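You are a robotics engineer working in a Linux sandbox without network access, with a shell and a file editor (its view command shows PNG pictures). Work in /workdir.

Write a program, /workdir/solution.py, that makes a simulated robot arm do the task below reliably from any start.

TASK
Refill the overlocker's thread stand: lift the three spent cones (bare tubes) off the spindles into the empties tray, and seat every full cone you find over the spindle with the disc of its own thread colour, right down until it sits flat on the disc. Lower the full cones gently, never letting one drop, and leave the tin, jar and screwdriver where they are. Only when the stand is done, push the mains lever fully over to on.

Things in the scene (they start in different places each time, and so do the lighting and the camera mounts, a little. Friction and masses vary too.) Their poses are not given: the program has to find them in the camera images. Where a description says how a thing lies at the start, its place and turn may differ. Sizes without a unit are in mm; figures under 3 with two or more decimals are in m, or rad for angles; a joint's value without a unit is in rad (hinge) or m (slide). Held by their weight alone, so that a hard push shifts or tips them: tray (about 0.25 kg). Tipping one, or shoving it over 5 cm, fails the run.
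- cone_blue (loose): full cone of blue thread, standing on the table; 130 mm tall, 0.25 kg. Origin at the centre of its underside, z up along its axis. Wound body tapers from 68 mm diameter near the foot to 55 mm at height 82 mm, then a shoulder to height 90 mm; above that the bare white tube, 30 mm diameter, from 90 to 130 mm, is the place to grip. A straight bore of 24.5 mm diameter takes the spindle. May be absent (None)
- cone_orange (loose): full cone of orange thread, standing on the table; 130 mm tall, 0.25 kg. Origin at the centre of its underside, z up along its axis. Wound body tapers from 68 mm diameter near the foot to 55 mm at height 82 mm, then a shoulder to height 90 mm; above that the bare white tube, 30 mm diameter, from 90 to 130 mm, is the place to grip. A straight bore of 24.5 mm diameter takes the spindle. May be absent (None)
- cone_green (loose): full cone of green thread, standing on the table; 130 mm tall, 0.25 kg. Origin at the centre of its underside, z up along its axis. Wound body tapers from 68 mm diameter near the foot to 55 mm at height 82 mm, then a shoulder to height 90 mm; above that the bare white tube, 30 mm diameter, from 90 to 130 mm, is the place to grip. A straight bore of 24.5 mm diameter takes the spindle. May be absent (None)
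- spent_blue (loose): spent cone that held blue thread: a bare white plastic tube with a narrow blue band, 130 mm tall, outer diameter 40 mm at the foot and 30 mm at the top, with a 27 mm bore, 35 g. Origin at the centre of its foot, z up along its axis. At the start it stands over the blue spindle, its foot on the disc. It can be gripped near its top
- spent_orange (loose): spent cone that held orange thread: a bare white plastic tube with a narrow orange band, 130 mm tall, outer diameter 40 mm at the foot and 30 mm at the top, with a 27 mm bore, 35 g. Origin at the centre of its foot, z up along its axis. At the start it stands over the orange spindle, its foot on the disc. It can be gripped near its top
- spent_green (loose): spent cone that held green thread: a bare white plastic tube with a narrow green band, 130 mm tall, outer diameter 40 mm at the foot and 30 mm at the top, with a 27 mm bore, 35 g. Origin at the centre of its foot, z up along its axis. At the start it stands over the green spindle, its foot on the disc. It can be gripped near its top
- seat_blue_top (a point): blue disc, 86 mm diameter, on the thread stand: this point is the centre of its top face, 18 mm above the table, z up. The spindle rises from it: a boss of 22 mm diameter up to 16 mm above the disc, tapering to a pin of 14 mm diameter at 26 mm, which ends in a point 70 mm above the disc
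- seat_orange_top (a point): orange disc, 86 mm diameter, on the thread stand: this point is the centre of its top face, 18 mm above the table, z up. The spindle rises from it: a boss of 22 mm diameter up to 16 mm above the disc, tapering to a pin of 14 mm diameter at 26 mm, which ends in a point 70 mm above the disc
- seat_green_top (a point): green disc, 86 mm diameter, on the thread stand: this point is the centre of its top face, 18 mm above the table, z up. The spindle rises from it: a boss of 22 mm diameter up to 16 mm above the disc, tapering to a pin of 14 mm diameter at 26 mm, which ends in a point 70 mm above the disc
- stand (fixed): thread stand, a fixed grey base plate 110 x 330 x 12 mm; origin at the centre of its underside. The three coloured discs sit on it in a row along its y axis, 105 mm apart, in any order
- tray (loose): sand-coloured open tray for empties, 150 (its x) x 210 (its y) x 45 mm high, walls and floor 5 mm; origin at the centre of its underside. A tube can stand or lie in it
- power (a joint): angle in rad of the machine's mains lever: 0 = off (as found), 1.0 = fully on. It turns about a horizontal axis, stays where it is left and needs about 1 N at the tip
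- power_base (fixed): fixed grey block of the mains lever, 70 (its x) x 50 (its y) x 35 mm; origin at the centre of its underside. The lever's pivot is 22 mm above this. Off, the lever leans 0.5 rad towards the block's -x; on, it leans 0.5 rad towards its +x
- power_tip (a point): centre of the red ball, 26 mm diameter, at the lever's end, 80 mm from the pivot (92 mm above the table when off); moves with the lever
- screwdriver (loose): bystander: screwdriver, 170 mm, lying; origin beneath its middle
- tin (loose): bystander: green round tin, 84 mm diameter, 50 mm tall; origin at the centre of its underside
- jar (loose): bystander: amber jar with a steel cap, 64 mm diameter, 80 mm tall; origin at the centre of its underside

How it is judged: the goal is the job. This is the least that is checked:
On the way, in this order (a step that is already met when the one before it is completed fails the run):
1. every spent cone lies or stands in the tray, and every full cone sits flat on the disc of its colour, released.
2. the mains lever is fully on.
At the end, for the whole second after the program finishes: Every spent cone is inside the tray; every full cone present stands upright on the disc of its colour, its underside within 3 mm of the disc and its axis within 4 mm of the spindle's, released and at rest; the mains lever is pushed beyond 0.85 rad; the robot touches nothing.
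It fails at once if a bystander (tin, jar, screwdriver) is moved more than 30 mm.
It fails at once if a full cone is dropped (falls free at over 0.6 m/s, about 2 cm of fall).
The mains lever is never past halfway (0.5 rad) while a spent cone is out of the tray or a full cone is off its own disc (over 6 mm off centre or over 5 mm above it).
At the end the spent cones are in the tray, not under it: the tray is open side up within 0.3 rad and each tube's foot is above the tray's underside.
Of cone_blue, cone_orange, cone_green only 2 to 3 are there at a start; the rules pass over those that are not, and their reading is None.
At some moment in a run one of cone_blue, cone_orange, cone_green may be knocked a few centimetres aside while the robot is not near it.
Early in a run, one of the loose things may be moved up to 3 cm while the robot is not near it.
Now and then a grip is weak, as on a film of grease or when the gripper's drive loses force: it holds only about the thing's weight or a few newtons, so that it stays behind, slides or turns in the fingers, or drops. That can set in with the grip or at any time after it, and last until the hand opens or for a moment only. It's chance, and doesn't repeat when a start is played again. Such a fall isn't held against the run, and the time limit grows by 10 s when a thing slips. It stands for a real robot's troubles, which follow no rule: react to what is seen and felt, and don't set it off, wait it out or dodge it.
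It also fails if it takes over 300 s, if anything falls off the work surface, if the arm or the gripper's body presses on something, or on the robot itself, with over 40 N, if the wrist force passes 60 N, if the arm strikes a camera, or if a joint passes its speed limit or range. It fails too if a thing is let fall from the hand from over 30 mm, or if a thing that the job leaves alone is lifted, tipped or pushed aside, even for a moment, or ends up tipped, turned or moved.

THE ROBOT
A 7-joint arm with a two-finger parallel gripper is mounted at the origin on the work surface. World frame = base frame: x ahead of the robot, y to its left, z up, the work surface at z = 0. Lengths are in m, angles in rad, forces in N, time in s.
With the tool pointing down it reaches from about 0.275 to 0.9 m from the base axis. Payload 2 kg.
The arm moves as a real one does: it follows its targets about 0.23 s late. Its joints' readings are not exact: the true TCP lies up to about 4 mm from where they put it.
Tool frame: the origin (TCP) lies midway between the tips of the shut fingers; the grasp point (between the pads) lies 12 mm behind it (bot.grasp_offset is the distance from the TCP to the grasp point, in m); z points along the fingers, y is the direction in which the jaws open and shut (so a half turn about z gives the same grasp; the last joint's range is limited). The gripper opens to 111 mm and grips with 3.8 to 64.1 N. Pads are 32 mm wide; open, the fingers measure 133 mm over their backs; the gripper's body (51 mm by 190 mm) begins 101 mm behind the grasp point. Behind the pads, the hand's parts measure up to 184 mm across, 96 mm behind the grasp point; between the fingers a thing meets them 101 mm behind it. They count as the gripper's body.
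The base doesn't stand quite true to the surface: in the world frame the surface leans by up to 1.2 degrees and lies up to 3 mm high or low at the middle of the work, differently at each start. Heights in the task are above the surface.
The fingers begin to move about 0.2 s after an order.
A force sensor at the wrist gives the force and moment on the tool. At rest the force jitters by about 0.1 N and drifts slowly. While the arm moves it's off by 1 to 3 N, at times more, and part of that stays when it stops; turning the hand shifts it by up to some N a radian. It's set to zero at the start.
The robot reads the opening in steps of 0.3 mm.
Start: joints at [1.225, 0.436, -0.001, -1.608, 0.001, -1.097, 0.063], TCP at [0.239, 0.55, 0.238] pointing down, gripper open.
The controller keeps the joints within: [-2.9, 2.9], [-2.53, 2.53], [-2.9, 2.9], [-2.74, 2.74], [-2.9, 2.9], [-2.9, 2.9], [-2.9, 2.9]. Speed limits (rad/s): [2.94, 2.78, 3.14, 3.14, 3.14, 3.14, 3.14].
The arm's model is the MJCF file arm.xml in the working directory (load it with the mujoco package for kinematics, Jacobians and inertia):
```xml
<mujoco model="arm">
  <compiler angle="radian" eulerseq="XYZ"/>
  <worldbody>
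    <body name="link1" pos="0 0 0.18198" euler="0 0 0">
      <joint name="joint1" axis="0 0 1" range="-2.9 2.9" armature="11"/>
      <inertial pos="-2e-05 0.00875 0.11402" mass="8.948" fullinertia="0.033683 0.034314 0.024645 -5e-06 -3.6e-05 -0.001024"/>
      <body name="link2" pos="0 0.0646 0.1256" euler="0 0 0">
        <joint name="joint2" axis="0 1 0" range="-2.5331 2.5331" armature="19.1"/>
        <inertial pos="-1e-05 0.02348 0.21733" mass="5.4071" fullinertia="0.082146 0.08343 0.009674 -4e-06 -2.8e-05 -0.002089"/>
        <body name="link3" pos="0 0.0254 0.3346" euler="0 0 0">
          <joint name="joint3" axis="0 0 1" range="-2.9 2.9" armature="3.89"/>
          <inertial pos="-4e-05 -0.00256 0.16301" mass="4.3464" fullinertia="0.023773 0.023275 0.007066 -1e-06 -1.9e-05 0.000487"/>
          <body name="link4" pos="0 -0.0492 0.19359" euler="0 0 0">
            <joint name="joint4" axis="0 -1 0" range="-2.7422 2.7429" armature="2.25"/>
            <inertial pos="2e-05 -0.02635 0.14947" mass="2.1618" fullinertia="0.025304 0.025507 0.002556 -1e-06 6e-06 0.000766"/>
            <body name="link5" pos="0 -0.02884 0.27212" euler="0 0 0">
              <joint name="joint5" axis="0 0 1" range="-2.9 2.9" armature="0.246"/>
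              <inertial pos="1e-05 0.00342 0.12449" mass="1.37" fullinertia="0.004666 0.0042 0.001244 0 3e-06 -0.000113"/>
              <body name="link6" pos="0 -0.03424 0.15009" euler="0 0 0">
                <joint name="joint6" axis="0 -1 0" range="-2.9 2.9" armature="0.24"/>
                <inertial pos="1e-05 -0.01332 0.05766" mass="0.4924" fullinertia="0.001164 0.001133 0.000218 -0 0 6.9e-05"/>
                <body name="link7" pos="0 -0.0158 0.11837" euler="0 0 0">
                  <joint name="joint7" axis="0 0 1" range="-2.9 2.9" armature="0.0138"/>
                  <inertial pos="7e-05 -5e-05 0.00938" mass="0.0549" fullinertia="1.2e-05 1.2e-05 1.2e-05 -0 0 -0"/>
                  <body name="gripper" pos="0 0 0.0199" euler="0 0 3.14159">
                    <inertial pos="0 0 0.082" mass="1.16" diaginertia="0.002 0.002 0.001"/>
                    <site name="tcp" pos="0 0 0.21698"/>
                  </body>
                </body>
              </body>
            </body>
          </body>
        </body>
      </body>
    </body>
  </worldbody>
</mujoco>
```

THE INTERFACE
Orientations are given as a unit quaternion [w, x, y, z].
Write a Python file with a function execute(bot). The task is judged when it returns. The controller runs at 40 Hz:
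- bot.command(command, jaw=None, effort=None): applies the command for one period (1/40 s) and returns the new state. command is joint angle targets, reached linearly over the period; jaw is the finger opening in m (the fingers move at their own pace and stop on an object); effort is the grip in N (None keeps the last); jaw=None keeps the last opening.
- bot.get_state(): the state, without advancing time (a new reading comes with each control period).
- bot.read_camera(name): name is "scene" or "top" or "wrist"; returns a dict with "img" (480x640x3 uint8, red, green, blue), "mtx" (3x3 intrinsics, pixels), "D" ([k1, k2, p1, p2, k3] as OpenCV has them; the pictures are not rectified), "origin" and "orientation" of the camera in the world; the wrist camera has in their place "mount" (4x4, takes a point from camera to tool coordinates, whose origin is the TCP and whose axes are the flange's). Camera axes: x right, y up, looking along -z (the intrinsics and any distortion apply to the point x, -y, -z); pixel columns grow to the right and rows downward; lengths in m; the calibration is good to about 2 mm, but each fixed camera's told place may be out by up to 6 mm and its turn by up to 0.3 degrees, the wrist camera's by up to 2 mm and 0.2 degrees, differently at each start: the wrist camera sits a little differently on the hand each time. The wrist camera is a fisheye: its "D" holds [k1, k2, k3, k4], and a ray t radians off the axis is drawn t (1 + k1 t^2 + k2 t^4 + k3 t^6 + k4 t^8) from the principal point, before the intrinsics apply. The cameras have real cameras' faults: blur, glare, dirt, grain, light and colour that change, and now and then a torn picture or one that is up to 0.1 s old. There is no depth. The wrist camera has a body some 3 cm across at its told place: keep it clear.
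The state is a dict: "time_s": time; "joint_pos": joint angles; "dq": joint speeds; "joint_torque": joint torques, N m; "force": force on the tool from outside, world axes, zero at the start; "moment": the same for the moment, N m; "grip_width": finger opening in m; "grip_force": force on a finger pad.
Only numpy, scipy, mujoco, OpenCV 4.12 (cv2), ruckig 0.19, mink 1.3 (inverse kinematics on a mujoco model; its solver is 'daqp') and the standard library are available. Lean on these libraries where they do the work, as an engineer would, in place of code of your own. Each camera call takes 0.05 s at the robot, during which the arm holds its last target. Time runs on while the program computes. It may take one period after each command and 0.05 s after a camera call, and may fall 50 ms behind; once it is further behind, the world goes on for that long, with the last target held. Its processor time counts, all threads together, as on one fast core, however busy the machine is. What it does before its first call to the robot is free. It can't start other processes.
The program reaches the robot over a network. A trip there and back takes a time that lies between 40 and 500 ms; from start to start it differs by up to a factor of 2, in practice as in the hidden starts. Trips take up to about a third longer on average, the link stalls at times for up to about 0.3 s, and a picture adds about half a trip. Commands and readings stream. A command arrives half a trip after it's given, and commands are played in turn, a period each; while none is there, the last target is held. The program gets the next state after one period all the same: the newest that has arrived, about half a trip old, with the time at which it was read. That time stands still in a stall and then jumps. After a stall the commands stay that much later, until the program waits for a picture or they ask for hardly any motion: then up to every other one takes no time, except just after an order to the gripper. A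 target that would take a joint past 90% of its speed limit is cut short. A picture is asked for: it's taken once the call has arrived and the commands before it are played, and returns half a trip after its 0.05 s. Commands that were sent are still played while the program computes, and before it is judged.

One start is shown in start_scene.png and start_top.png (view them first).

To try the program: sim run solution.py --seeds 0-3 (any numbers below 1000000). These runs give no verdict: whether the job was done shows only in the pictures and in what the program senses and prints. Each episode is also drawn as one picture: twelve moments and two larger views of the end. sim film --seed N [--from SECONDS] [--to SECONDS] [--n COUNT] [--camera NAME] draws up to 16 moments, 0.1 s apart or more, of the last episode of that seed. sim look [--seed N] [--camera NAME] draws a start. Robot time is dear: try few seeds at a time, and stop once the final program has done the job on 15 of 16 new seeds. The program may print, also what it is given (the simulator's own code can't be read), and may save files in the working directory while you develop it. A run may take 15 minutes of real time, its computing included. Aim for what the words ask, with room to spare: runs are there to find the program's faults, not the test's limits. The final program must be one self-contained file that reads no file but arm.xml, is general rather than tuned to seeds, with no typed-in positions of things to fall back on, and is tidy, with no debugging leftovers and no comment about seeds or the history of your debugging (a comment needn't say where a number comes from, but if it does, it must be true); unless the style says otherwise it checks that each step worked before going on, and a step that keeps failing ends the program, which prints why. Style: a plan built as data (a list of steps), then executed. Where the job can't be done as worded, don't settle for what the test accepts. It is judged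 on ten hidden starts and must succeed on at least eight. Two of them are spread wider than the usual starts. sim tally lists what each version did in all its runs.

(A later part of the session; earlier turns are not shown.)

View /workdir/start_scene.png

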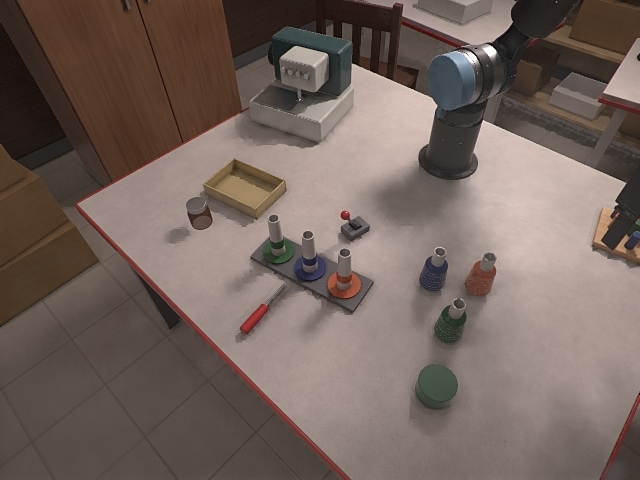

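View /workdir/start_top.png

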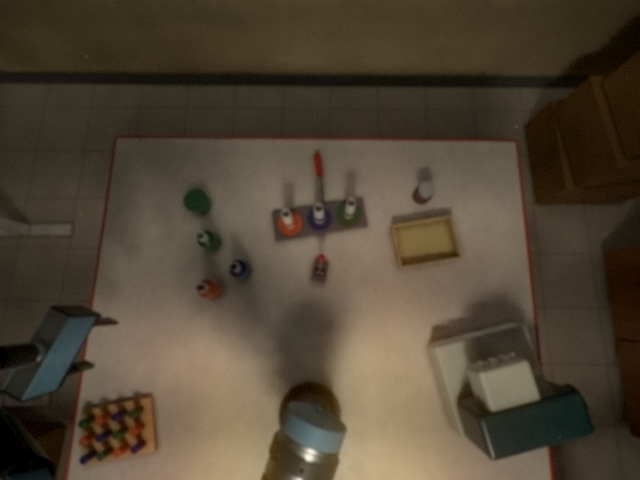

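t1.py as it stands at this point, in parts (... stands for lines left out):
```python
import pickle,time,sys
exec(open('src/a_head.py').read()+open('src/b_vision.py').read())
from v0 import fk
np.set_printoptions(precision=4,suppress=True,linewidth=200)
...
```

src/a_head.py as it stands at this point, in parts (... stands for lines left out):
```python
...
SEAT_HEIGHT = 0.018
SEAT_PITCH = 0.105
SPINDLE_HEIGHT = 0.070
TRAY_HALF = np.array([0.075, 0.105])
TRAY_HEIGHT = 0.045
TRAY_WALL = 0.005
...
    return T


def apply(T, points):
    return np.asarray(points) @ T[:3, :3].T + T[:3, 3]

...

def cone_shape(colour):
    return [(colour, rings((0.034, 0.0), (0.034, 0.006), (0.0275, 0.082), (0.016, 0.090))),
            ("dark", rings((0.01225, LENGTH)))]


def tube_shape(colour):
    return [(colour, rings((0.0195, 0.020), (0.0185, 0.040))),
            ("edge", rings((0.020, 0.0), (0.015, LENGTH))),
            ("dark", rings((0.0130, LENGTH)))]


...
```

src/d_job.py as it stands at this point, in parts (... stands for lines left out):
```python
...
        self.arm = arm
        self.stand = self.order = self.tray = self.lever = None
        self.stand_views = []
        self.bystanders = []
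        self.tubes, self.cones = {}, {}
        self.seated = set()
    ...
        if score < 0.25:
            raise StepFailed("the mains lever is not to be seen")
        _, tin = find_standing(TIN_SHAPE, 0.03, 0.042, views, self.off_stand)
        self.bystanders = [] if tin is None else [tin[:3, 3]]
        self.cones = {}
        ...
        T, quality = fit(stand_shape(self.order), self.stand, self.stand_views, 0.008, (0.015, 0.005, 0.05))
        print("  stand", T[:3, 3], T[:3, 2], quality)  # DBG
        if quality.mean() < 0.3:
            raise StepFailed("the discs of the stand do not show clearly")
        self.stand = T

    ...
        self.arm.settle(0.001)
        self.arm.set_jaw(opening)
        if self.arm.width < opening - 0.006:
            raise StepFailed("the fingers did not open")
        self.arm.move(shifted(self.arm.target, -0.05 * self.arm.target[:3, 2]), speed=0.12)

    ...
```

```bash
cd /workdir; python - <<'E'
p='src/a_head.py'; s=open(p).read()
s=s.replace('("dark", rings((0.01225, LENGTH)))','("bore", rings((0.01225, LENGTH)))').replace('("dark", rings((0.0130, LENGTH)))','("bore", rings((0.0130, LENGTH)))')
open(p,'w').write(s)
p='src/b_vision.py'; s=open(p).read()
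s=s.replace('''            self.maps["dark"] = ramp(level, 0.95, 0.35)
''','''            self.maps["level"] = self.rgb.mean(-1)
            self.maps["dark"] = ramp(level, 0.95, 0.35)
''').replace('''        if look == "dark":''','''        if look in ("dark", "bore"):''')
a=s.index("def likeness("); b=s.index("def fit(")
s=s[:a]+'''def likeness(shape, T, views, offsets=np.zeros((1, 3))):
    """How well the parts' silhouettes show in the views, for the pose moved by each offset."""
    total, weight = np.zeros(len(offsets)), np.full(len(offsets), 1e-6)
    for view, (look, points) in itertools.product(views, shape):
        edge, _, normal = view.outline(apply(T, points), 32)
        uv = view.project(edge + offsets[:, None])
        if look in ("edge", "bore"):
            inside, outside = (view.sample("level", uv + step * normal) for step in (-1.8, 1.3))
            contrast = ramp(outside - inside if look == "bore" else np.abs(outside - inside), 0.03, 0.2)
        else:
            centre = uv.mean(1, keepdims=True)
            inside = np.mean([view.sample(look, centre + k * (uv - centre)) for k in (0.6, 0.85)], axis=0)
            contrast = inside - view.sample(look, uv + 2.5 * normal)
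        seen = view.sample("valid", uv)
        total += (contrast * seen).mean(1)
        weight += np.maximum(seen.mean(1), 0.3)
    return total / weight


'''+s[b:]
a=s.index("def best_of("); b=s.index("def headings(")
s=s[:a]+'''def matches(shape, guesses, views, span=0.012, steps=5, keep=3, twist=(1e-3, 1e-3, 0.2)):
    """Slide each guess over the table by up to `span` and fit the likeliest few.

    Returns (likeness, pose) pairs, best first.
    """
    line = np.linspace(-span, span, steps)
    offsets = np.array(list(itertools.product(line, line, [0.0])))
    found = []
    for T in guesses:
        scores = likeness(shape, T, views, offsets)
        found.append((scores.max(), shifted(T, offsets[scores.argmax()])))
    found = sorted(found, key=lambda item: -item[0])[:keep]
    for i, (score, T) in enumerate(found):
        fitted = fit(shape, T, views, 0.003, twist, (6, 3))[0]
        found[i] = max((score, T), (likeness(shape, fitted, views)[0], fitted), key=lambda item: item[0])
    return sorted(found, key=lambda item: -item[0])


def best_match(*args, **options):
    return (matches(*args, **options) or [(0.0, None)])[0]


'''+s[b:]
s=s.replace("best_of(stand_shape(order), [guess], views)","best_match(stand_shape(order), [guess], views)")
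a=s.index("def find_standing(")
s=s[:a]+'''def find_round(shape, height, radius, views, allowed):
    """(likeness, pose) of the best match for a round thing that stands on the table."""
    spots = peaks(views, shape[0][0], height, radius, 4, allowed)
    return best_match(shape, [pose(p * [1, 1, 0]) for p in spots], views, steps=7, keep=2)


def find_tray(views):
    guesses = [pose(p * [1, 1, 0], R) for p in peaks(views, "sand", 0.02, 0.08, 3)
               for R in headings(24)[:12]]
    score, T = best_match(TRAY_SHAPE, guesses, views, span=0.03, steps=7, keep=2)
    if score < 0.45:
        raise StepFailed("the tray is not to be seen")
    return T


def find_lever(views):
    tip = lever_tip(0.0)
    guesses = [pose(p - R @ tip, R) for p in peaks(views, "red", tip[2], BALL_RADIUS, 5)
               for R in headings(16)]
    score, T = best_match(lever_shape(0.0), guesses, views, span=0.005, steps=3)
    if score < 0.25:
        raise StepFailed("the mains lever is not to be seen")
    return T


'''
open(p,'w').write(s)

p='src/c_arm.py'; s=open(p).read()
s=s.replace('''def shifted(T, offset):
    return pose(T[:3, 3] + offset, T[:3, :3])


''','')
s=s.replace('''def between(start''','''def backed(tool, distance):
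    """The tool pose drawn back along its own axis."""
    return shifted(tool, -distance * tool[:3, 2])


def between(start''')
s=s.replace("2.74, 2.9, 2.9, 2.9]) - 0.05","2.74, 2.9, 2.2, 2.9]) - 0.05   # the wrist stays unfolded")
s=s.replace('''            path.append(self.inverse(T, path[-1]))
''','''            path.append(self.inverse(T, path[-1]))
            if np.abs(path[-1] - path[-2]).max() > 0.35:
                raise StepFailed("the way leads through a singular posture")
''')
s=s.replace('''    def stop(self):
        """Take back what was commanded beyond the place where the arm was last read."""
        start, here = self.q, np.array(self.state["joint_pos"])
''','''    def stop(self, relief=np.zeros(3)):
        """Take back what was commanded beyond the place where the arm was last read."""
        start = self.q
        here = self.inverse(shifted(self.tool, relief), np.array(self.state["joint_pos"]))
''')
s=s.replace('''max_force=20.0):
        """Run through poses from rest to rest, giving up if the hand meets something."""''','''max_force=15.0, abort=lambda: False):
        """Run through poses from rest to rest, unless `abort` says so or the hand meets something."""''')
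s=s.replace('''                raise StepFailed("the hand met something on its way")
''','''                raise StepFailed("the hand met something on its way")
            if abort():
                self.stop()
                return
''')
s=s.replace('''                self.stop()
                return True''','''                self.stop(-0.0007 * direction)
                return True''')
a=s.index("    def travel("); b=s.index("    def press(")
s=s[:a]+'''    def travel(self, goal):
        """Go to a pose above things: up first, then across, keeping clear of the arm's own base."""
        self.rise(goal[2, 3])
        self.follow([pose(within_reach(T[:3, 3]), T[:3, :3]) for T in between(self.target, goal)])

'''+s[b:]
s=s.replace('''        self.settle()
        shot =''','''        self.settle(0.0005)
        shot =''').replace("def settle(self, tolerance=0.0004)","def settle(self, tolerance=0.001)").replace("self.settle(0.001)","self.settle()")
open(p,'w').write(s)
p='src/a_head.py'; s=open(p).read()
s=s.replace('''def apply(''','''def shifted(T, offset):
    return pose(T[:3, 3] + offset, T[:3, :3])


def apply(''')
open(p,'w').write(s)
E
cat > src/d_job.py <<'E'
# ---------------------------------------------------------------- the scene

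@dataclass(eq=False)
class Cone:
    """A full or a spent cone, and what is known of it."""
    colour: str
    full: bool
    pose: np.ndarray = None     # None: not seen so far
    lost: bool = False          # it left the fingers somewhere near `pose`
    done: bool = False          # seen in its final place

    def __post_init__(self):
        self.name = f"{'full' if self.full else 'spent'} {self.colour} cone"
        self.shape = cone_shape(self.colour) if self.full else tube_shape(self.colour)
        self.radius = 0.034 if self.full else 0.020
        self.taper = 0.085 if self.full else 0.038      # how far the axis dips when it lies

    def spine(self, T):
        """Points along the axis, and the cone's radius at each."""
        z = np.linspace(0, LENGTH, 7)
        return apply(T, np.outer(z, UP)), np.interp(z, (0, LENGTH), (self.radius, 0.017))


def is_lying(T):
    return tilt(T) > 0.7


def aligned(T):
    """A round thing's pose with its x axis as near the world's x as can be (downward, if it lies)."""
    axis = T[:3, 2]
    y = unit(np.cross(axis, -UP if is_lying(T) else [1.0, 0, 0]))
    return pose(T[:3, 3], np.c_[np.cross(y, axis), y, axis])


def hand_points(opening):
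    """Points on the fingers, the gripper's body, the camera and the wrist, in the tool frame."""
    finger = opening / 2 + 0.011
    return np.vstack([
        list(itertools.product((-0.016, 0, 0.016), (-finger, finger), np.linspace(-0.11, 0, 6))),
        list(itertools.product((-0.026, 0.026), np.linspace(-0.095, 0.095, 11), (-0.108, -0.14, -0.18))),
        box(0.016, 0.016, -0.016, 0.016) + [0.077, -0.024, -0.196],
        rings((0.06, -0.25), (0.07, -0.35))[::4]])


class Scene:
    """Where things are, as far as the robot has seen."""

    def __init__(self):
        self.stand = self.order = self.tray = self.lever = None
        self.bystanders = []    # (place, radius, height)
        self.spent = {colour: Cone(colour, full=False) for colour in COLOURS}
        self.full = {colour: Cone(colour, full=True) for colour in COLOURS}

    def cones(self, but=None):
        return [cone for cone in (*self.spent.values(), *self.full.values())
                if cone is not but and cone.pose is not None and not cone.lost]

    def seat(self, colour):
        return aligned(self.stand @ pose([0, (self.order.index(colour) - 1) * SEAT_PITCH, SEAT_HEIGHT]))

    def on_stand(self, points, margin=0.0):
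        local = np.abs(apply(np.linalg.inv(self.stand), points))
        return np.all(local[..., :2] < STAND_HALF + margin, axis=-1)

    def over_tray(self, points):
        local = np.abs(apply(np.linalg.inv(self.tray), points))
        return np.all(local[..., :2] < TRAY_HALF - TRAY_WALL, axis=-1)

    def ground(self, point):
        """Height of what a thing would rest on at a place."""
        if self.on_stand(point):
            return self.stand[2, 3] + SEAT_HEIGHT
        if self.over_tray(point):
            return self.tray[2, 3] + TRAY_WALL
        return apply(self.stand, apply(np.linalg.inv(self.stand), point) * [1, 1, 0])[2]

    def in_tray(self, T):
        ends = apply(T, [[0, 0, 0], [0, 0, LENGTH]])
        return self.over_tray(ends).all() and ends[:, 2].min() < self.tray[2, 3] + TRAY_HEIGHT

    def on_seat(self, colour, T):
        error = apply(T, LENGTH * UP) - apply(self.seat(colour), LENGTH * UP)
        return np.linalg.norm(error[:2]) < 0.008 and abs(error[2]) < 0.007 and tilt(T) < 0.1

    def move_tray(self, T):
        """Take a new pose for the tray, and for the tubes that are in it."""
        for cone in self.spent.values():
            if cone.done:
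                cone.pose = T @ np.linalg.inv(self.tray) @ cone.pose
        self.tray = T

    def posts(self, but=None):
        """Everything on the table as upright cylinders: rows of x, y, radius and top."""
        floor = self.stand[2, 3]
        rows = [(*place[:2], radius, floor + height) for place, radius, height in self.bystanders]
        rows.append((*self.lever[:2, 3], 0.043, floor + 0.035))
        rows.append((*apply(self.lever, lever_tip(0.0))[:2], 0.018, floor + 0.106))
        for colour in COLOURS:
            x, y, z = self.seat(colour)[:3, 3]
            rows += [(x, y, 0.055, z), (x, y, 0.011, z + SPINDLE_HEIGHT)]
        corners = (TRAY_HALF - TRAY_WALL / 2) * [[1, 1], [1, -1], [-1, -1], [-1, 1], [1, 1]]
        wall = np.vstack([np.linspace(a, b, 14) for a, b in zip(corners, corners[1:])])
        rows += [(x, y, 0.004, z) for x, y, z in apply(self.tray, np.c_[wall, [TRAY_HEIGHT] * len(wall)])]
        for cone in self.cones(but):
            rise = np.sin(tilt(cone.pose))
            rows += [(x, y, r, z + r * rise) for (x, y, z), r in zip(*cone.spine(cone.pose))]
        return np.array(rows)

    def clearance(self, points, but, radii=0.0):
        """The least distance of balls about the points from anything but one cone."""
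        posts, radii = self.posts(but), np.reshape(radii, (-1, 1))
        beside = apart(points[:, None], posts) - posts[:, 2]
        return (np.maximum(beside, points[:, 2:] - posts[:, 3]) - radii).min()

    def route(self, cone, start, end):
        """The curve from start to end that passes over the least, and the highest top near it."""
        posts = self.posts(cone)
        for other in self.cones(cone):
            if other.full and not other.done:   # it may have been knocked aside since it was seen
                posts = np.vstack([posts, (*other.pose[:2, 3], 0.07, other.pose[2, 3] + LENGTH)])
        s = np.linspace(0, 1, 30)[:, None]
        side = unit(np.cross(UP, end - start))
        bends = np.linspace(-0.2, 0.2, 9)
        curves = np.array([start + s * (end - start) + 3 * s * (1 - s) * ((1 - s) * a + s * b) * side
                           for a in bends for b in bends])
        gaps = apart(curves[:, :, None], posts) - posts[:, 2] - cone.radius
        steps = np.linalg.norm(np.gradient(curves[..., :2], axis=1), axis=-1)
        reach = apart(curves, (0, 0))
        outside = np.maximum(REACH[0] + 0.02 - reach, 0) + np.maximum(reach - REACH[1] + 0.05, 0)
        risk = (ramp(gaps, 0.04, 0.0) * (posts[:, 3] + 0.04)).max(-1)
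        best = np.argmin((steps * (1 + 60 * risk + 1000 * outside)).sum(-1))
        along = np.r_[0, np.cumsum(apart(curves[best, 1:], curves[best, :-1]) + 1e-9)]
        curve = CubicSpline(along, curves[best])(np.linspace(0, along[-1], 40))
        return curve, max(posts[gaps[best].min(0) < 0.022, 3], default=0.03)


# ---------------------------------------------------------------- the job

TRAVEL_HEIGHT = 0.20    # of the fingertips: clear of everything on the table
TURNING_HEIGHT = 0.30   # the same, with a cone swinging in the fingers
GRIP_HEIGHT = 0.114     # of the grasp point on a cone, above its foot
OPEN, NARROW = 0.070, 0.048
SPENT_EFFORT, FULL_EFFORT, LEVERING_EFFORT = 12.0, 22.0, 55.0


class Job:
    """The actions that the plan's steps name."""

    def __init__(self, arm):
        self.arm, self.scene = arm, Scene()
        self.survey_views, self.stand_views = [], []
        self.effort = 0.0
        self.retreat = None     # while the hand is among things: the poses that lead out

    # ---- looking

    def view_from(self, point, offset=(0, 0), height=TRAVEL_HEIGHT):
        self.arm.travel(downward([point[0] + offset[0], point[1] + offset[1], height]))
        return self.arm.look()

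    def view_pair(self, point, spread=0.07, height=TRAVEL_HEIGHT):
        """Two views with the camera to either side of a point, the nearer side first."""
        side = np.copysign(spread, self.arm.target[1, 3] - point[1])
        return [self.view_from(point, (-0.07, y - 0.024), height) for y in (side, -side)]

    def survey(self):
        arm, scene = self.arm, self.scene
        views = [arm.look("scene"), arm.look("top")]
        scene.stand, scene.order = find_stand(views)
        centre = scene.stand[:3, 3]
        arm.order_jaw(OPEN)
        views.append(self.view_from((centre + arm.target[:3, 3]) / 2, (0.0, 0.0), 0.24))
        views.append(self.view_from(centre, (-0.08, 0.0), 0.22))
        self.survey_views, self.stand_views = views, []
        self.measure_stand(views[-1])
        scene.tray, scene.lever = find_tray(views), find_lever(views)

        taken = []

        def free(points):
            clear = in_work_area(points) & ~scene.on_stand(points, 0.01) & ~scene.over_tray(points)
            for place in taken:
                clear &= apart(points, place) > 0.06
            return clear

        _, tin = find_round(TIN_SHAPE, 0.03, 0.042, views, free)
        scene.bystanders = [] if tin is None else [(tin[:3, 3], 0.045, 0.05)]
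        taken += [scene.lever[:3, 3]] + [place for place, _, _ in scene.bystanders]
        for colour in COLOURS:
            scene.spent[colour].pose = scene.seat(colour)
            score, T = find_round(cone_shape(colour), 0.045, 0.034, views, free)
            print("  survey", colour, round(score, 2), None if T is None else T[:3, 3])  # DBG
            scene.full[colour].pose = T if score > 0.3 else None
        taken += [cone.pose[:3, 3] for cone in scene.cones() if cone.full]
        for look, radius, height in (("amber", 0.035, 0.08), ("red", 0.04, 0.025)):  # jar, screwdriver
            scene.bystanders += [(place, radius, height)
                                 for place in peaks(views, look, height / 2, 0.025, 1, free)]
        print("  bystanders", [b[0].round(3).tolist() for b in scene.bystanders], "tray", scene.tray[:3, 3], "lever", scene.lever[:3, 3])  # DBG

    def measure_stand(self, view):
        scene, views = self.scene, self.stand_views[-4:] + [view]
        T, quality = fit(stand_shape(scene.order), scene.stand, views, 0.008, (0.015, 0.005, 0.05))
        print("  stand", T[:3, 3], T[:3, 2], quality)  # DBG
        if quality.mean() < 0.3:
            raise StepFailed("the discs of the stand do not show clearly")
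        scene.stand, self.stand_views = T, views

    def track_tray(self, views, rise=0.0005):
        """Find the tray again, near where it was; `rise` is how far its height may be off."""
        scene = self.scene
        guesses = [scene.tray @ pose(np.zeros(3), turn(UP, a)) for a in (0, -0.15, 0.15)]
        _, T = best_match(TRAY_SHAPE, guesses, views, span=0.045, steps=16, keep=1)
        T, quality = fit(TRAY_SHAPE, at_height(T, scene.tray[2, 3]), views, (0.01, 0.01, rise), (rise, rise, 0.1))
        print("  tray", T[:3, 3], quality)  # DBG
        if quality[0] > 0.5:
            scene.move_tray(T)
        return quality[0] > 0.5

    def measure_tray(self):
        if not self.track_tray(self.view_pair(self.scene.tray[:3, 3]), rise=0.01):
            raise StepFailed("the tray's outline does not show clearly")

    def measure(self, cone, T, views, rise=0.008):
        """Fit a cone to close views from a good guess; keeps the pose and says so if it is there."""
        if is_lying(T):
            T, quality = fit(cone.shape[:-1], aligned(T), views, 0.008, (0.1, 0.1, 1e-3), (5, 3, 2.5))
            there = quality.min() > 0.3
        else:
            lean = 0.01 if tilt(T) < 0.05 else 0.1
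            T, quality = fit(cone.shape, aligned(T), views, (0.005, 0.005, rise), (lean, lean, 1e-3), (5, 3, 2.5))
            there = quality[-1] > 0.45 and (not cone.full or self.shows_thread(cone, T, views))
        print("  measure", cone.name, T[:3, 3], T[:3, 2], quality, there)  # DBG
        if there:
            cone.pose, cone.lost = T, False
            cone.done = self.scene.on_seat(cone.colour, T) if cone.full else self.scene.in_tray(T)
        return there

    @staticmethod
    def shows_thread(cone, T, views):
        shoulder = apply(T, rings((0.023, 0.085)))
        return max(view.sample(cone.colour, view.project(shoulder)).mean() for view in views) > 0.2

    def look_closely(self, cone, T, views):
        """Add the views that a grasp needs, and measure the cone."""
        if is_lying(T):
            return self.measure(cone, T, self.view_pair(apply(T, LENGTH / 2 * UP), height=0.18))
        top = apply(T, LENGTH * UP)
        return self.measure(cone, T, views + [self.view_from(top, height=max(top[2] + 0.045, 0.18))])

    def locate(self, cone):
        """Measure a cone where it was last seen, or else search for it."""
        scene, place = self.scene, cone.pose[:3, 3]
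        self.arm.order_jaw(OPEN)
        if not cone.lost and not cone.full and scene.on_seat(cone.colour, cone.pose):
            view = self.view_from(place, height=place[2] + LENGTH + 0.04)
            self.measure_stand(view)
            if self.measure(cone, scene.seat(cone.colour), [view], rise=0.001):
                return
        elif not cone.lost:
            view = self.view_from(place, (-0.06, np.copysign(0.05, self.arm.target[1, 3] - place[1])))
            score, T = best_match(cone.shape, [cone.pose], [view], span=0.06, steps=41)
            print("  local", round(score, 2))  # DBG
            if score > 0.2 and self.look_closely(cone, T, [view]):
                return
        cone.lost, cone.done = True, False
        views = self.view_pair(place, 0.11, 0.25)
        if not self.search(cone, views) and not self.search(cone, [self.arm.look("scene"), self.arm.look("top")]):
            raise StepFailed(f"the {cone.name} is not to be seen")

    def search(self, cone, views, least=0.25):
        """Look for a cone anywhere on the table, standing or lying; says whether it was found."""
        scene = self.scene
        others = [other.pose[:3, 3] for other in scene.cones(cone) if not is_lying(other.pose)]
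        others += [place for place, _, _ in scene.bystanders]

        def free(points):
            return in_work_area(points) & (apart(points[..., None, :], others).min(-1) > 0.035)

        middle = cone.shape[0][1][:, 2].mean()
        standing, lying = [scene.seat(cone.colour)], []
        for spot in peaks(views, cone.colour, 0.03, cone.radius, 6, free):
            floor = np.r_[spot[:2], scene.ground(spot)]
            standing.append(pose(floor))
            for R in headings(20):
                R = R @ turn([0, 1, 0], np.pi / 2 + cone.taper)
                lying.append(pose(floor + cone.radius * UP - middle * R[:, 2] * [1, 1, 0], R))
        found = (matches(cone.shape, standing, views, steps=9, keep=2, twist=(0.05, 0.05, 1e-3))
                 + matches(cone.shape[:-1], lying, views, span=0.008, keep=4, twist=(0.2, 0.2, 1e-3)))
        found = sorted((item for item in found if item[0] > least and free(item[1][:3, 3])), key=lambda item: -item[0])
        print("  search", [(round(s, 2), T[:3, 3].round(3).tolist(), T[:3, 2].round(2).tolist()) for s, T in found])  # DBG
        for _, T in found[:2]:
            beside = [] if is_lying(T) else [self.view_from(T[:3, 3], (-0.07, 0.05))]
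            if self.look_closely(cone, T, beside):
                return True
        return False

    # ---- handling

    def grip_lost(self):
        return self.arm.width < 0.022

    def grip_weak(self):
        return self.grip_lost() or self.arm.state["grip_force"] < 0.4 * self.effort

    def check_grip(self, cone):
        if self.grip_lost():
            cone.lost = True
            raise StepFailed(f"the {cone.name} slipped out of the fingers")

    def tool_at(self, point, rotation):
        """The tool pose that has its grasp point at a point."""
        return backed(pose(point, rotation), -self.arm.bot.grasp_offset)

    def top_grasp(self, T):
        lean = aligned(T)[:3, :3] if tilt(T) > 0.07 else np.eye(3)
        return self.tool_at(apply(T, GRIP_HEIGHT * UP), lean @ downward(np.zeros(3))[:3, :3])

    def side_grasps(self, cone, heights, leans):
        """(clearance, tool pose) for gripping a lying cone, the hand leaning towards its top."""
        T, grasps = cone.pose, []
        yaw, across = heading(T[:3, 2]), unit(np.cross(UP, T[:3, 2]))
        for height, lean, flip in itertools.product(heights, leans, (0, np.pi)):
            point = apply(T, height * UP)
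            tool = self.tool_at(point, turn(across, lean) @ downward(point, yaw + flip)[:3, :3])
            lowest = apply(tool, hand_points(0))[:, 2].min()
            tool = shifted(tool, max(self.scene.ground(point) + 0.005 - lowest, 0) * UP)
            swept = np.vstack([apply(backed(tool, d), hand_points(0.056)) for d in (0, 0.04, 0.08)])
            grasps.append((self.scene.clearance(swept, cone), tool))
        return grasps

    def way_in(self, tool):
        """Poses from high above, the hand pointing down, to a tool pose."""
        near = backed(tool, 0.06)
        above = at_height(near, TURNING_HEIGHT)
        return [downward(within_reach(above[:3, 3]), heading(above[:3, 3])), above, near, tool]

    def reachable(self, poses):
        legs = [between(a, b)[1:] for a, b in zip([self.arm.target] + poses, poses)]
        try:
            self.arm.solve([self.arm.target] + sum(legs, []))
        except StepFailed:
            return False
        return True

    def enter(self, way):
        """Go along a way in, all but its last pose, and remember how to get out again."""
        self.arm.travel(way[0])
        self.retreat = way[:1]
        for T in way[1:-1]:
            self.arm.move(T, speed=0.2, max_force=10.0)
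            self.retreat.insert(0, T)

    def leave(self):
        while self.retreat:
            self.arm.move(self.retreat.pop(0), speed=0.2, max_force=30.0)

    def close_on(self, cone, tool, effort):
        arm = self.arm
        arm.move(tool, speed=0.07, max_force=8.0)
        arm.settle()
        self.effort = effort
        arm.set_jaw(0.0, effort)
        print("  grasp", round(arm.width, 4), round(arm.state["grip_force"], 1), arm.force)  # DBG
        if not 0.025 < arm.width < 0.046:
            cone.lost = True
            raise StepFailed(f"the fingers closed to {arm.width * 1000:.0f} mm on the {cone.name}")

    def lift(self, cone, height):
        """Lift a gripped cone straight up; if the grip gives meanwhile, put it back."""
        arm, start = self.arm, self.arm.target
        if not self.grip_weak():
            arm.rise(height, speed=0.15, acceleration=0.5, abort=self.grip_weak)
            arm.settle(0.01)
        if self.grip_weak():
            cone.lost = self.grip_lost() and arm.target[2, 3] > start[2, 3] + 0.07
            if not self.grip_lost():
                arm.move(start, speed=0.08, max_force=6.0, abort=self.grip_lost)
            raise StepFailed(f"the grip on the {cone.name} gave way")

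    def carry(self, cone, held, goal):
        """Take a gripped cone (`held`: its pose in the tool frame) to above a tool pose."""
        arm = self.arm
        curve, top = self.scene.route(cone, arm.target[:3, 3], goal[:3, 3])
        if is_lying(cone.pose) or tilt(cone.pose) > 0.07:
            self.lift(cone, TURNING_HEIGHT)
            self.follow_holding(cone, held, between(arm.target, downward(arm.target[:3, 3])))
        else:
            self.lift(cone, max(top + 0.025 + held[2, 3], goal[2, 3] + 0.03))
        self.retreat = None
        curve[:, 2] = arm.target[2, 3]
        self.follow_holding(cone, held, between(arm.target, goal, curve))

    def follow_holding(self, cone, held, poses, speed=0.22):
        """Move with a cone in the fingers, keeping track of where it last was in them."""
        def track():
            if not self.grip_lost():
                cone.pose = self.arm.tool @ held
            return False

        self.arm.follow(poses, speed=speed, acceleration=0.5, abort=track)
        self.arm.settle(0.002)
        self.check_grip(cone)

    def set_down(self, cone, held, goal, opening):
        """Lower a held cone until it rests, at about the tool pose `goal`, and let it go."""
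        arm = self.arm
        arm.move(shifted(goal, 0.012 * UP), speed=0.12, max_force=6.0, abort=self.grip_lost)
        weight = 2.5 if cone.full else 0.4
        touched = arm.press(-UP, 0.030, lambda gone: 0.009, weight + 2.5, abort=self.grip_lost)
        print("  set down", touched, (arm.target - goal)[:3, 3], arm.width)  # DBG
        cone.pose = arm.target @ held
        self.check_grip(cone)
        self.let_go(opening)

    def let_go(self, opening):
        arm = self.arm
        arm.settle()
        arm.set_jaw(opening)
        self.effort = 0.0
        if arm.width < opening - 0.006:
            raise StepFailed("the fingers did not open")
        if self.retreat:
            self.leave()
        else:
            arm.rise(TRAVEL_HEIGHT - 0.015, speed=0.2, max_force=30.0)

    def recover(self):
        """After a failed attempt: rest whatever is still held, open the hand and get clear."""
        arm = self.arm
        arm.settle()
        if self.effort and not self.grip_lost():
            carried = arm.force[2] - self.free_force < -1.0
            if carried or arm.target[2, 3] > 0.14:
                arm.press(-UP, arm.target[2, 3], lambda gone: 0.02, 5.0, give=True, abort=self.grip_lost)
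        if self.effort:
            self.let_go(max(arm.width + 0.02, NARROW))
        self.leave()
        arm.rise(TRAVEL_HEIGHT, speed=0.15, max_force=30.0)

    # ---- spent cones

    def tray_goal(self, cone, held):
        """The tool pose that puts a held tube in the tray, with the most room around."""
        scene, goals = self.scene, []
        if is_lying(cone.pose):
            for x, y, sign in itertools.product((-0.028, 0.0, 0.028), (-0.022, 0.0, 0.022), (1, -1)):
                R = turn(UP, sign * np.pi / 2) @ turn([0, 1, 0], np.pi / 2 + cone.taper)
                T = scene.tray @ pose([x, y - sign * LENGTH / 2, TRAY_WALL + cone.radius], R)
                goals.append(T @ np.linalg.inv(held))
        else:
            for x, y in itertools.product((0.033, 0.0, -0.033), (-0.062, 0.0, 0.062)):
                goals.append(downward(apply(scene.tray, [x, y, TRAY_WALL]) + held[2, 3] * UP))

        def merit(goal):
            points, radii = cone.spine(goal @ held)
            room = min(scene.clearance(points, cone, radii),
                       scene.clearance(apply(goal, hand_points(NARROW)), cone))
            return min(room, 0.010) + 0.01 * (apart(goal[:3, 3], scene.stand[:3, 3]) + 2 * apart(goal[:3, 3], (0, 0)))

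        return max(goals, key=merit)

    def pick_lying_tube(self, cone):
        grasps = sorted(self.side_grasps(cone, (0.100, 0.030, 0.080), (0.0,)), key=lambda g: -min(g[0], 0.012))
        for room, tool in grasps:
            if room > -0.003 and self.reachable(self.way_in(tool)):
                self.arm.order_jaw(0.056)
                self.enter(self.way_in(tool))
                self.close_on(cone, tool, 2 * SPENT_EFFORT)
                return
        raise StepFailed(f"there is no room for the hand at the {cone.name}")

    def remove_spent(self, colour):
        arm, scene, cone = self.arm, self.scene, self.scene.spent[colour]
        self.locate(cone)
        if cone.done:
            return
        if is_lying(cone.pose):
            self.pick_lying_tube(cone)
        else:
            self.pick_standing(cone, SPENT_EFFORT)
        held = np.linalg.inv(arm.target) @ aligned(cone.pose)
        width = arm.width
        self.carry(cone, held, self.tray_goal(cone, held))
        self.track_tray([arm.look()])
        if not is_lying(cone.pose):     # the tube tapers, so the opening tells how far it has slid
            held = shifted(held, min(max(width - arm.width - 0.0004, 0) * LENGTH / 0.010, 0.025) * UP)
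        goal = self.tray_goal(cone, held)
        if apart(goal[:3, 3], arm.target[:3, 3]) > 0.012:
            arm.rise(SEAT_HEIGHT + LENGTH + 0.015 + held[2, 3])
        arm.move(at_height(goal, arm.target[2, 3]))
        self.set_down(cone, held, goal, 0.054 if is_lying(cone.pose) else NARROW)
        if not self.measure(cone, cone.pose, [arm.look()], rise=0.002) or not cone.done:
            raise StepFailed(f"the {cone.name} is not seen in the tray")

    def check_tray(self):
        views = self.view_pair(self.scene.tray[:3, 3])
        self.track_tray(views)
        for cone in self.scene.spent.values():
            if not self.measure(cone, cone.pose, views) or not cone.done:
                cone.done = False
                self.remove_spent(cone.colour)

    # ---- full cones

    def pick_standing(self, cone, effort):
        tool = self.top_grasp(cone.pose)
        if tilt(cone.pose) > 0.07 or apart(tool[:3, 3], self.arm.target[:3, 3]) > 0.01:
            self.arm.move(backed(tool, 0.06))
        self.arm.move(backed(tool, 0.04))
        self.free_force = self.arm.force[2]
        self.close_on(cone, tool, effort)

    def free_spots(self, cone):
        """Places on the bare table to stand a cone on, near it and with room around, best first."""
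        spots = floor_grid(0.0, 0.04).reshape(-1, 3)
        reach, posts = apart(spots, (0, 0)), self.scene.posts(cone)
        room = (apart(spots[:, None], posts) - posts[:, 2]).min(1)
        merit = 4 * np.minimum(room, 0.12) - apart(spots, cone.pose[:3, 3])
        usable = (reach > 0.42) & (reach < 0.7) & (spots[:, 0] > 0.3) & ~self.scene.over_tray(spots)
        return [np.r_[p[:2], self.scene.ground(p)] for p in spots[usable][np.argsort(-merit[usable])[:4]]]

    def plan_righting(self, cone):
        """The ways in to grip a lying cone and to stand it down again, and its pose in the hand."""
        grasps = self.side_grasps(cone, (GRIP_HEIGHT,), (0.7, 0.5, 0.3, 0.1))
        for room, tool in sorted(grasps, key=lambda g: -min(g[0], 0.012)):
            pick = self.way_in(tool)
            if room < -0.003 or not self.reachable(pick):
                continue
            held = np.linalg.inv(tool) @ aligned(cone.pose)
            for spot, side in itertools.product(self.free_spots(cone), (1.6, -1.6, 2.2, -2.2, 1.0, -1.0)):
                goal = pose(spot, turn(UP, heading(spot) + side)) @ np.linalg.inv(held)
                place = self.way_in(goal)
                swept = np.vstack([apply(T, hand_points(OPEN)) for T in place[2:]])
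                if self.scene.clearance(swept, cone) > 0.02 and self.reachable(place):
                    return pick, place, held
        raise StepFailed(f"there is no way to stand the {cone.name} up")

    def stand_up(self, cone):
        arm = self.arm
        pick, place, held = self.plan_righting(cone)
        arm.order_jaw(0.056)
        self.enter(pick)
        self.free_force = arm.force[2]
        self.close_on(cone, pick[-1], LEVERING_EFFORT)
        self.lift(cone, TURNING_HEIGHT)
        self.retreat = [pick[0]]
        self.follow_holding(cone, held, between(arm.target, pick[0]))
        self.retreat = None
        self.follow_holding(cone, held, between(arm.target, place[0]))
        self.retreat = [place[0]]
        self.follow_holding(cone, held, between(arm.target, at_height(place[-1], TURNING_HEIGHT)))
        self.retreat = place[-2::-1]
        self.set_down(cone, held, place[-1], OPEN)
        cone.pose = aligned(pose(cone.pose[:3, 3]))

    def in_hand(self, cone, held):
        """The held cone's pose in the tool frame, corrected if it has slid or swung."""
        view = self.arm.look()
        pivot = pose(GRIP_HEIGHT * UP)
        guesses = [view.tool @ shifted(held, slide * UP) @ pivot @ pose(np.zeros(3), turn([0, 1, 0], swing))
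                   @ np.linalg.inv(pivot)
                   for slide in np.arange(0, 0.026, 0.002) for swing in (0, -0.1, 0.1, -0.2, 0.2)]
        scores = np.array([likeness(cone.shape, T, [view])[0] for T in guesses])
        best = np.argmax(scores)
        print("  in hand", scores[0].round(2), best, scores[best].round(2))  # DBG
        if scores[best] < scores[0] + 0.12:
            return held
        return np.linalg.inv(view.tool) @ guesses[best]

    def seat_goal(self, colour, held):
        """The tool pose that puts a held cone on its disc."""
        seat = self.scene.seat(colour)
        if tilt(downward(np.zeros(3)) @ held) > 0.06:
            return seat @ np.linalg.inv(held)
        return downward(seat[:3, 3] - apply(downward(np.zeros(3)), held[:3, 3]))

    def lower_onto_spindle(self, cone, held):
        """Thread a held cone on its spindle until the disc takes its weight."""
        arm, above = self.arm, SPINDLE_HEIGHT + 0.012

        def speed(gone):
            return np.interp(above - gone, (0.004, 0.008, 0.028, 0.040), (0.005, 0.015, 0.015, 0.040))

        for _ in range(3):
            held = self.in_hand(cone, held)
            goal = self.seat_goal(cone.colour, held)
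            arm.move(shifted(goal, above * UP), speed=0.1, max_force=6.0)
            touched = arm.press(-UP, above + 0.010, speed, 4.5, give=True, abort=self.grip_lost)
            print("  seated", touched, (arm.target - goal)[:3, 3])  # DBG
            cone.pose = self.scene.seat(cone.colour)
            self.check_grip(cone)
            if arm.target[2, 3] - goal[2, 3] < 0.008:
                return
            arm.rise(goal[2, 3] + above + 0.01, speed=0.06, max_force=30.0)
            self.check_grip(cone)
        raise StepFailed(f"the {cone.name} does not go down over its spindle")

    def seat_full(self, colour):
        arm, scene, cone = self.arm, self.scene, self.scene.full[colour]
        if cone.pose is None and not self.search(cone, self.survey_views, least=0.3):
            if sum(other.pose is not None for other in scene.full.values()) < 2:
                raise StepFailed("fewer than two full cones are to be seen")
            print(f"there is no {cone.name} on the table")
            return
        self.locate(cone)
        if is_lying(cone.pose):
            self.stand_up(cone)
            self.locate(cone)
        if cone.done:
            return
        if is_lying(cone.pose):
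            raise StepFailed(f"the {cone.name} has fallen over again")
        self.pick_standing(cone, FULL_EFFORT)
        view = arm.look()
        T, _ = fit(cone.shape, aligned(cone.pose), [view], (0.003, 0.003, 0.0003), (0.005, 0.005, 1e-3), (5, 2.5))
        held = np.linalg.inv(view.tool) @ T
        print("  held", held[:3, 3], held[:3, 2], _)  # DBG
        self.carry(cone, held, self.seat_goal(colour, held))
        self.lower_onto_spindle(cone, held)
        self.let_go(OPEN)
        if not self.measure(cone, cone.pose, [arm.look()], rise=0.002) or not cone.done:
            raise StepFailed(f"the {cone.name} is not seen seated")

    def check_stand(self):
        views = self.view_pair(self.scene.stand[:3, 3], 0.08)
        for cone in self.scene.full.values():
            if cone.pose is not None and not (self.measure(cone, cone.pose, views) and cone.done):
                cone.done = False
                self.seat_full(cone.colour)

    # ---- the lever

    def lever_angle(self, views):
        angles = np.linspace(0, 1, 41)
        scores = [likeness(lever_shape(a)[:1], self.scene.lever, views)[0] for a in angles]
        if max(scores) < 0.3:
            raise StepFailed("the lever's ball is not to be seen")
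        return angles[np.argmax(scores)]

    def switch_on(self):
        """Push the ball over with the back of the shut fingers, until the lever's stop is felt."""
        arm, scene = self.arm, self.scene
        arm.order_jaw(0.0, FULL_EFFORT)
        views = self.view_pair(scene.lever[:3, 3], 0.06)
        angle = self.lever_angle(views)
        scene.lever, quality = fit(lever_shape(angle), scene.lever, views, 0.008, (0.01, 0.01, 0.1))
        print("  lever", angle, scene.lever[:3, 3], heading(scene.lever[:, 0]), quality)  # DBG
        along = unit(scene.lever[:3, 0] * [1, 1, 0])
        yaw = heading(along) % np.pi - np.pi / 2
        level = apply(scene.lever, lever_tip(0.0))[2] - 0.009
        touch, end = (at_height(downward(apply(scene.lever, lever_tip(a)) - (BALL_RADIUS + 0.009) * along, yaw), level)
                      for a in (angle, 1.0))
        start = shifted(touch, -0.009 * along)
        arm.travel(at_height(start, TRAVEL_HEIGHT))
        arm.move(shifted(start, 0.03 * UP), speed=0.15, max_force=8.0)
        arm.move(start, speed=0.04, max_force=8.0)
        if angle < 0.8:
            arm.move(shifted(end, -0.008 * along), speed=0.04)
        stopped = arm.press(along, 0.035, lambda gone: 0.007, 4.0)
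        print("  pushed", stopped, (arm.target - end)[:3, 3] @ along)  # DBG
        arm.move(shifted(arm.target, -0.012 * along))
        arm.rise(TRAVEL_HEIGHT)
        angle = self.lever_angle([self.view_from(scene.lever[:3, 3], (-0.07, 0.0))])
        print("  angle", angle)  # DBG
        if angle < 0.92:
            raise StepFailed(f"the lever stands at {angle:.2f} rad")


# ---------------------------------------------------------------- the plan

@dataclass
class Step:
    title: str
    action: object      # a method of Job
    args: tuple = ()
    attempts: int = 4


SURVEY = [Step("survey the table", Job.survey), Step("measure the tray", Job.measure_tray)]


def make_plan(scene):
    """The steps of the job: spent cones nearest the tray first, then the full ones."""
    nearest_tray = sorted(COLOURS, key=lambda c: apart(scene.seat(c)[:3, 3], scene.tray[:3, 3]))
    seen_first = sorted(nearest_tray, key=lambda c: scene.full[c].pose is None)
    return [
        *(Step(f"move the spent {c} cone to the tray", Job.remove_spent, (c,), 5) for c in nearest_tray),
        Step("check the tray", Job.check_tray),
        *(Step(f"seat the full {c} cone", Job.seat_full, (c,), 5) for c in seen_first),
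        Step("check the stand", Job.check_stand),
        Step("push the mains lever to on", Job.switch_on),
    ]


def run(job, steps):
    """Do the steps in turn; says whether all of them worked."""
    for step in steps:
        print(f"{job.arm.state['time_s']:5.1f} s  {step.title}")
        for attempt in range(1, step.attempts + 1):
            try:
                step.action(job, *step.args)
                break
            except StepFailed as failure:
                print(f"         attempt {attempt} failed: {failure}")
            try:
                job.recover()
            except StepFailed as failure:
                print(f"         while getting clear: {failure}")
        else:
            print(f"Stopped: could not {step.title}.")
            return False
    return True


MODEL = mujoco.MjModel.from_xml_path("arm.xml")


def execute(bot):
    job = Job(Arm(MODEL, bot))
    if run(job, SURVEY) and run(job, make_plan(job.scene)):
        print(f"{job.arm.state['time_s']:5.1f} s  done")
E
sed -i 's/^TRAY_HALF = /STAND_HALF = np.array([0.055, 0.165])\nTRAY_HALF = /' src/a_head.py
sed -i 's/        self.effort = 0.0\n        self.retreat/X/' src/d_job.py
sh mk.sh; sim run dev.py --seeds 5-6
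```

```text
seed 5: ran (146.05 s, 2.14 s of it while the program computed)
  peaks (forces smoothed over 0.04 s; joint_speed as a share of its limit): {'wrist_N': 45.03, 'joint_speed': 0.41}
  printed:
      0.0 s  survey the table
      stand [ 0.6368 -0.013  -0.0041] [-0.0003 -0.0034  1.    ] [0.7132 0.9057 0.73  ]
      survey blue 0.16 [0.268 0.734 0.   ]
      survey orange 0.77 [0.3827 0.2459 0.0055]
      survey green 0.67 [0.5731 0.2925 0.0037]
      bystanders [[0.627, 0.459, 0.005], [0.424, -0.722, 0.04], [0.828, -0.046, 0.012]] tray [ 0.5591 -0.4267 -0.0093] lever [0.4273 0.0788 0.0004]
      6.4 s  measure the tray
      tray [ 0.5576 -0.4251 -0.0129] [0.9505]
     12.1 s  move the spent green cone to the tray
      stand [ 0.6369 -0.0126 -0.0033] [-0.0008 -0.0097  1.    ] [0.7559 0.8661 0.7455]
      measure spent green cone [ 0.6268 -0.1178  0.013 ] [ 0.0088 -0.0105  0.9999] [0.0987 0.5472 0.717 ] True
      grasp 0.0312 12.0 [ 0.3304 -0.4642  0.2697]
      tray [ 0.5547 -0.4253 -0.013 ] [0.8026]
      set down True [ 0.     -0.0001  0.0031] 0.03124
      measure spent green cone [ 0.5909 -0.4821 -0.0084] [ 0.0186 -0.0145  0.9997] [0.2006 0.3962 0.8113] True
     28.7 s  move the spent orange cone to the tray
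      stand [ 0.6369 -0.0127 -0.0033] [-0.0005 -0.0109  0.9999] [0.803  0.8563 0.7617]
      measure spent orange cone [ 0.6373 -0.0133  0.0143] [ 0.0031 -0.0123  0.9999] [0.     0.6038 0.7925] True
      grasp 0.0312 12.0 [ 0.6634 -0.2149  0.8641]
      tray [ 0.5578 -0.425  -0.0129] [0.8477]
      set down True [ 0.0001 -0.0001  0.0023] 0.03124
      measure spent orange cone [ 0.5302 -0.4897 -0.0083] [ 0.0092 -0.0133  0.9999] [0.3699 0.4151 0.7925] True
     46.0 s  move the spent blue cone to the tray
      stand [ 0.637  -0.0128 -0.0032] [-0.0003 -0.0144  0.9999] [0.8466 0.881  0.7741]
      measure spent blue cone [0.6472 0.0907 0.0158] [ 0.0051 -0.0139  0.9999] [0.0015 0.6604 0.7736] True
      grasp 0.0312 12.0 [ 0.2272 -0.0986  0.5089]
      tray [ 0.5545 -0.4257 -0.013 ] [0.7778]
      set down True [ 0.0001 -0.0002  0.0028] 0.03124
      measure spent blue cone [ 0.5843 -0.4216 -0.0078] [ 0.0138 -0.0128  0.9998] [0.0377 0.3585 0.7547] True
     64.3 s  check the tray
      tray [ 0.5577 -0.4251 -0.013 ] [0.901]
      measure spent blue cone [ 0.5862 -0.4217 -0.0061] [ 0.0073 -0.0076  0.9999] [0.1305 0.4918 0.802 ] True
      measure spent orange cone [ 0.5307 -0.491  -0.0069] [ 0.0073 -0.0034  1.    ] [0.2898 0.5149 0.9307] True
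      measure spent green cone [ 0.5946 -0.4815 -0.0073] [ 0.0009 -0.0142  0.9999] [0.1104 0.6733 0.8218] True
     68.9 s  seat the full green cone
      local 0.8
      measure full green cone [ 0.5893  0.2544 -0.0043] [-0.0012 -0.0033  1.    ] [0.6795 0.8218] True
      grasp 0.0295 21.8 [0.6438 0.0887 0.1467]
      held [-0.0002 -0.0006  0.1025] [-0.0002  0.0029 -1.    ] [0.1173 0.5639]
      in hand 0.38 8 0.53
      seated True [-0.0001 -0.0002  0.0636]
             attempt 1 failed: the hand met something on its way
      local 0.48
      measure full green cone [ 0.6295 -0.1161  0.0125] [-0.0125 -0.0301  0.9995] [0.2177 0.9505] True
     92.5 s  seat the full orange cone
      local 0.85
      measure full orange cone [ 0.3796  0.2461 -0.0021] [ 0.0118 -0.0088  0.9999] [0.6987 0.8812] True
      grasp 0.0295 22.0 [ 0.1248 -0.432   1.9517]
      held [-0.0018 -0.0009  0.1026] [ 0.0156  0.0061 -0.9999] [0.5604 0.5597]
      in hand 0.57 6 0.6
      seated True [-0.     -0.0001 -0.0025]
      measure full orange cone [ 0.6398 -0.0122  0.0149] [-0.01   -0.0161  0.9998] [0.2075 0.8679] True
    114.3 s  seat the full blue cone
      search [(np.float64(0.57), [0.638, 0.089, 0.017], [0.07, -0.0, 1.0]), (np.float64(0.57), [0.638, 0.091, 0.017], [0.08, -0.02, 1.0]), (np.float64(0.42), [0.624, 0.127, 0.05], [0.34, -0.94, -0.03]), (np.float64(0.42), [0.619, 0.124, 0.046], [0.49, -0.87, 0.03]), (np.float64(0.39), [0.654, 0.05, 0.049], [-0.42, 0.91, -0.04]), (np.float64(0.38), [0.64, 0.134, 0.049], [-0.0, -1.0, -0.08])]
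      measure full blue cone [0.6477 0.0999 0.0112] [ 0.0081 -0.0739  0.9972] [0.3762 0.4435] False
      measure full blue cone [0.6492 0.0999 0.0123] [-0.0022 -0.0827  0.9966] [0.3663 0.3943] False
    there is no full blue cone on the table
    123.7 s  check the stand
      measure full orange cone [ 0.6393 -0.0109  0.0153] [-0.0097 -0.0312  0.9995] [0.3161 0.9505] True
      measure full green cone [ 0.6288 -0.1106  0.0204] [-0.0097 -0.0478  0.9988] [0.2751 0.7426] True
    128.1 s  push the mains lever to on
      lever 0.025 [ 0.4271  0.0784 -0.0035] -2.9057691821409057 [0.8812 0.7003]
      pushed True -0.0012007816287837787
      angle 1.0
    144.5 s  done
    saved d/r5_8544.pkl
seed 6: ran (139.51 s, 2.27 s of it while the program computed)
  peaks (forces smoothed over 0.04 s; joint_speed as a share of its limit): {'wrist_N': 22.31, 'joint_speed': 0.41}
  printed:
      0.0 s  survey the table
      stand [ 0.6528 -0.0795 -0.0016] [-0.     -0.0022  1.    ] [0.72   0.8552 0.514 ]
      survey blue 0.73 [0.565  0.2191 0.0059]
      survey orange 0.27 [ 0.82   -0.1845  0.0021]
      survey green 0.61 [ 0.425   0.2282 -0.0037]
      bystanders [[0.652, 0.442, 0.0], [0.496, -0.75, 0.04], [0.84, -0.186, 0.012]] tray [ 0.4277 -0.4367 -0.0041] lever [0.4958 0.0176 0.0025]
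      6.2 s  measure the tray
      tray [ 0.4207 -0.4298  0.0007] [0.8816]
     11.8 s  move the spent green cone to the tray
      stand [ 0.6527 -0.079   0.0011] [-0.0002 -0.0086  1.    ] [0.661  0.8426 0.6457]
      measure spent green cone [ 0.6481 -0.1833  0.0173] [ 0.0046 -0.0114  0.9999] [0.0072 0.3278 0.9057] True
      grasp 0.0312 12.0 [ 0.0678 -0.3257  1.0294]
      tray [ 0.4215 -0.4629  0.0006] [0.3192]
      set down True [ 0.0001 -0.      0.0014] 0.03124
      measure spent green cone [ 0.4619 -0.4846  0.004 ] [ 0.0051 -0.0139  0.9999] [0.0488 0.3274 0.9057] True
     27.8 s  move the spent orange cone to the tray
      stand [ 0.6528 -0.0792  0.001 ] [ 0.0002 -0.0078  1.    ] [0.7437 0.8266 0.6709]
      measure spent orange cone [ 0.6535 -0.0805  0.0182] [0.0104 0.     0.9999] [0.0912 0.4322 0.9057] True
      grasp 0.031 12.0 [ 0.1214 -0.379   0.8658]
      tray [ 0.4257 -0.4624  0.0007] [0.3801]
      set down True [ 0.     -0.0001  0.0026] 0.030956
      measure spent orange cone [ 0.3955 -0.4955  0.006 ] [ 0.0135 -0.0041  0.9999] [0.3285 0.5873 0.9057] True
     44.6 s  move the spent blue cone to the tray
      stand [ 0.653  -0.0793  0.0013] [ 0.001  -0.0097  1.    ] [0.7888 0.8605 0.6754]
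      measure spent blue cone [0.6602 0.0251 0.0194] [ 0.0088 -0.0086  0.9999] [0.     0.413  0.9057] True
      grasp 0.031 12.0 [ 0.2801 -0.1141  0.9452]
      tray [ 0.4203 -0.4303  0.0008] [0.5891]
      set down True [-0.0001 -0.0002  0.0033] 0.030956
      measure spent blue cone [ 0.4186 -0.4304  0.0074] [ 0.0073 -0.0063  1.    ] [0.     0.6083 0.9057] True
     61.7 s  check the tray
      tray [ 0.4208 -0.4297  0.0008] [0.7794]
      measure spent blue cone [ 0.4188 -0.4302  0.0062] [ 0.0105 -0.001   0.9999] [0.0651 0.4406 0.9505] True
      measure spent orange cone [ 0.3943 -0.4972  0.0044] [0.0238 0.0107 0.9997] [0.227  0.6108 0.8614] True
      measure spent green cone [ 0.4637 -0.4853  0.0071] [ 0.0023 -0.0035  1.    ] [0.1124 0.6519 0.8119] True
     66.2 s  seat the full green cone
      local 0.43
      measure full green cone [0.4266 0.2291 0.003 ] [ 0.0044 -0.0038  1.    ] [0.3136 0.9109] True
      grasp 0.0295 22.0 [0.2179 0.0855 0.5523]
      held [-0.0007  0.0006  0.1026] [ 0.0054  0.0047 -1.    ] [0.0573 0.7247]
      in hand 0.41 2 0.68
      seated True [-0.0033 -0.0005 -0.0001]
      measure full green cone [ 0.6492 -0.1838  0.0173] [ 0.0037 -0.0107  0.9999] [0.2025 0.9057] True
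     88.2 s  seat the full blue cone
      local 0.55
      measure full blue cone [0.5797 0.2803 0.0031] [ 0.0037 -0.0017  1.    ] [0.2942 0.9505] True
      grasp 0.0295 22.0 [0.0348 0.0955 0.9394]
      held [-0.      0.0007  0.1026] [ 0.0048  0.0029 -1.    ] [0.1473 0.7294]
      in hand 0.53 2 0.78
      seated True [-0.0023 -0.0011  0.0002]
      measure full blue cone [0.6619 0.025  0.0192] [ 0.0005 -0.008   1.    ] [0.1904 0.9057] True
    109.6 s  seat the full orange cone
      search [(np.float64(0.53), [0.652, -0.07, 0.017], [0.02, -0.08, 1.0]), (np.float64(0.52), [0.652, -0.07, 0.018], [0.02, -0.08, 1.0]), (np.float64(0.41), [0.696, -0.055, 0.054], [-0.96, -0.17, -0.23]), (np.float64(0.4), [0.634, -0.043, 0.068], [0.51, -0.58, -0.64]), (np.float64(0.4), [0.603, -0.083, 0.04], [0.86, 0.49, 0.09]), (np.float64(0.37), [0.606, -0.068, 0.053], [0.95, 0.31, -0.08])]
      measure full orange cone [ 0.6568 -0.071   0.0017] [-0.0381 -0.0771  0.9963] [0.4356 0.2075] False
      measure full orange cone [ 0.6582 -0.0717  0.0023] [-0.0525 -0.071   0.9961] [0.4158 0.2343] False
    there is no full orange cone on the table
    118.1 s  check the stand
      measure full blue cone [0.6619 0.0251 0.0215] [-0.0041 -0.0034  1.    ] [0.2634 0.9109] True
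      measure full green cone [ 0.6499 -0.1836  0.0176] [-0.0011 -0.013   0.9999] [0.2918 0.9505] True
    122.5 s  push the mains lever to on
      lever 0.025 [0.4946 0.0186 0.0002] -2.951939069542631 [0.9505 0.7032]
      pushed True -0.002911782027160301
      angle 1.0
    138.0 s  done
    saved d/r4_6620.pkl
seed 5 drawn, picture: /workdir/pics/film_7_5.png
seed 6 drawn, picture: /workdir/pics/film_7_6.png
2 run
```

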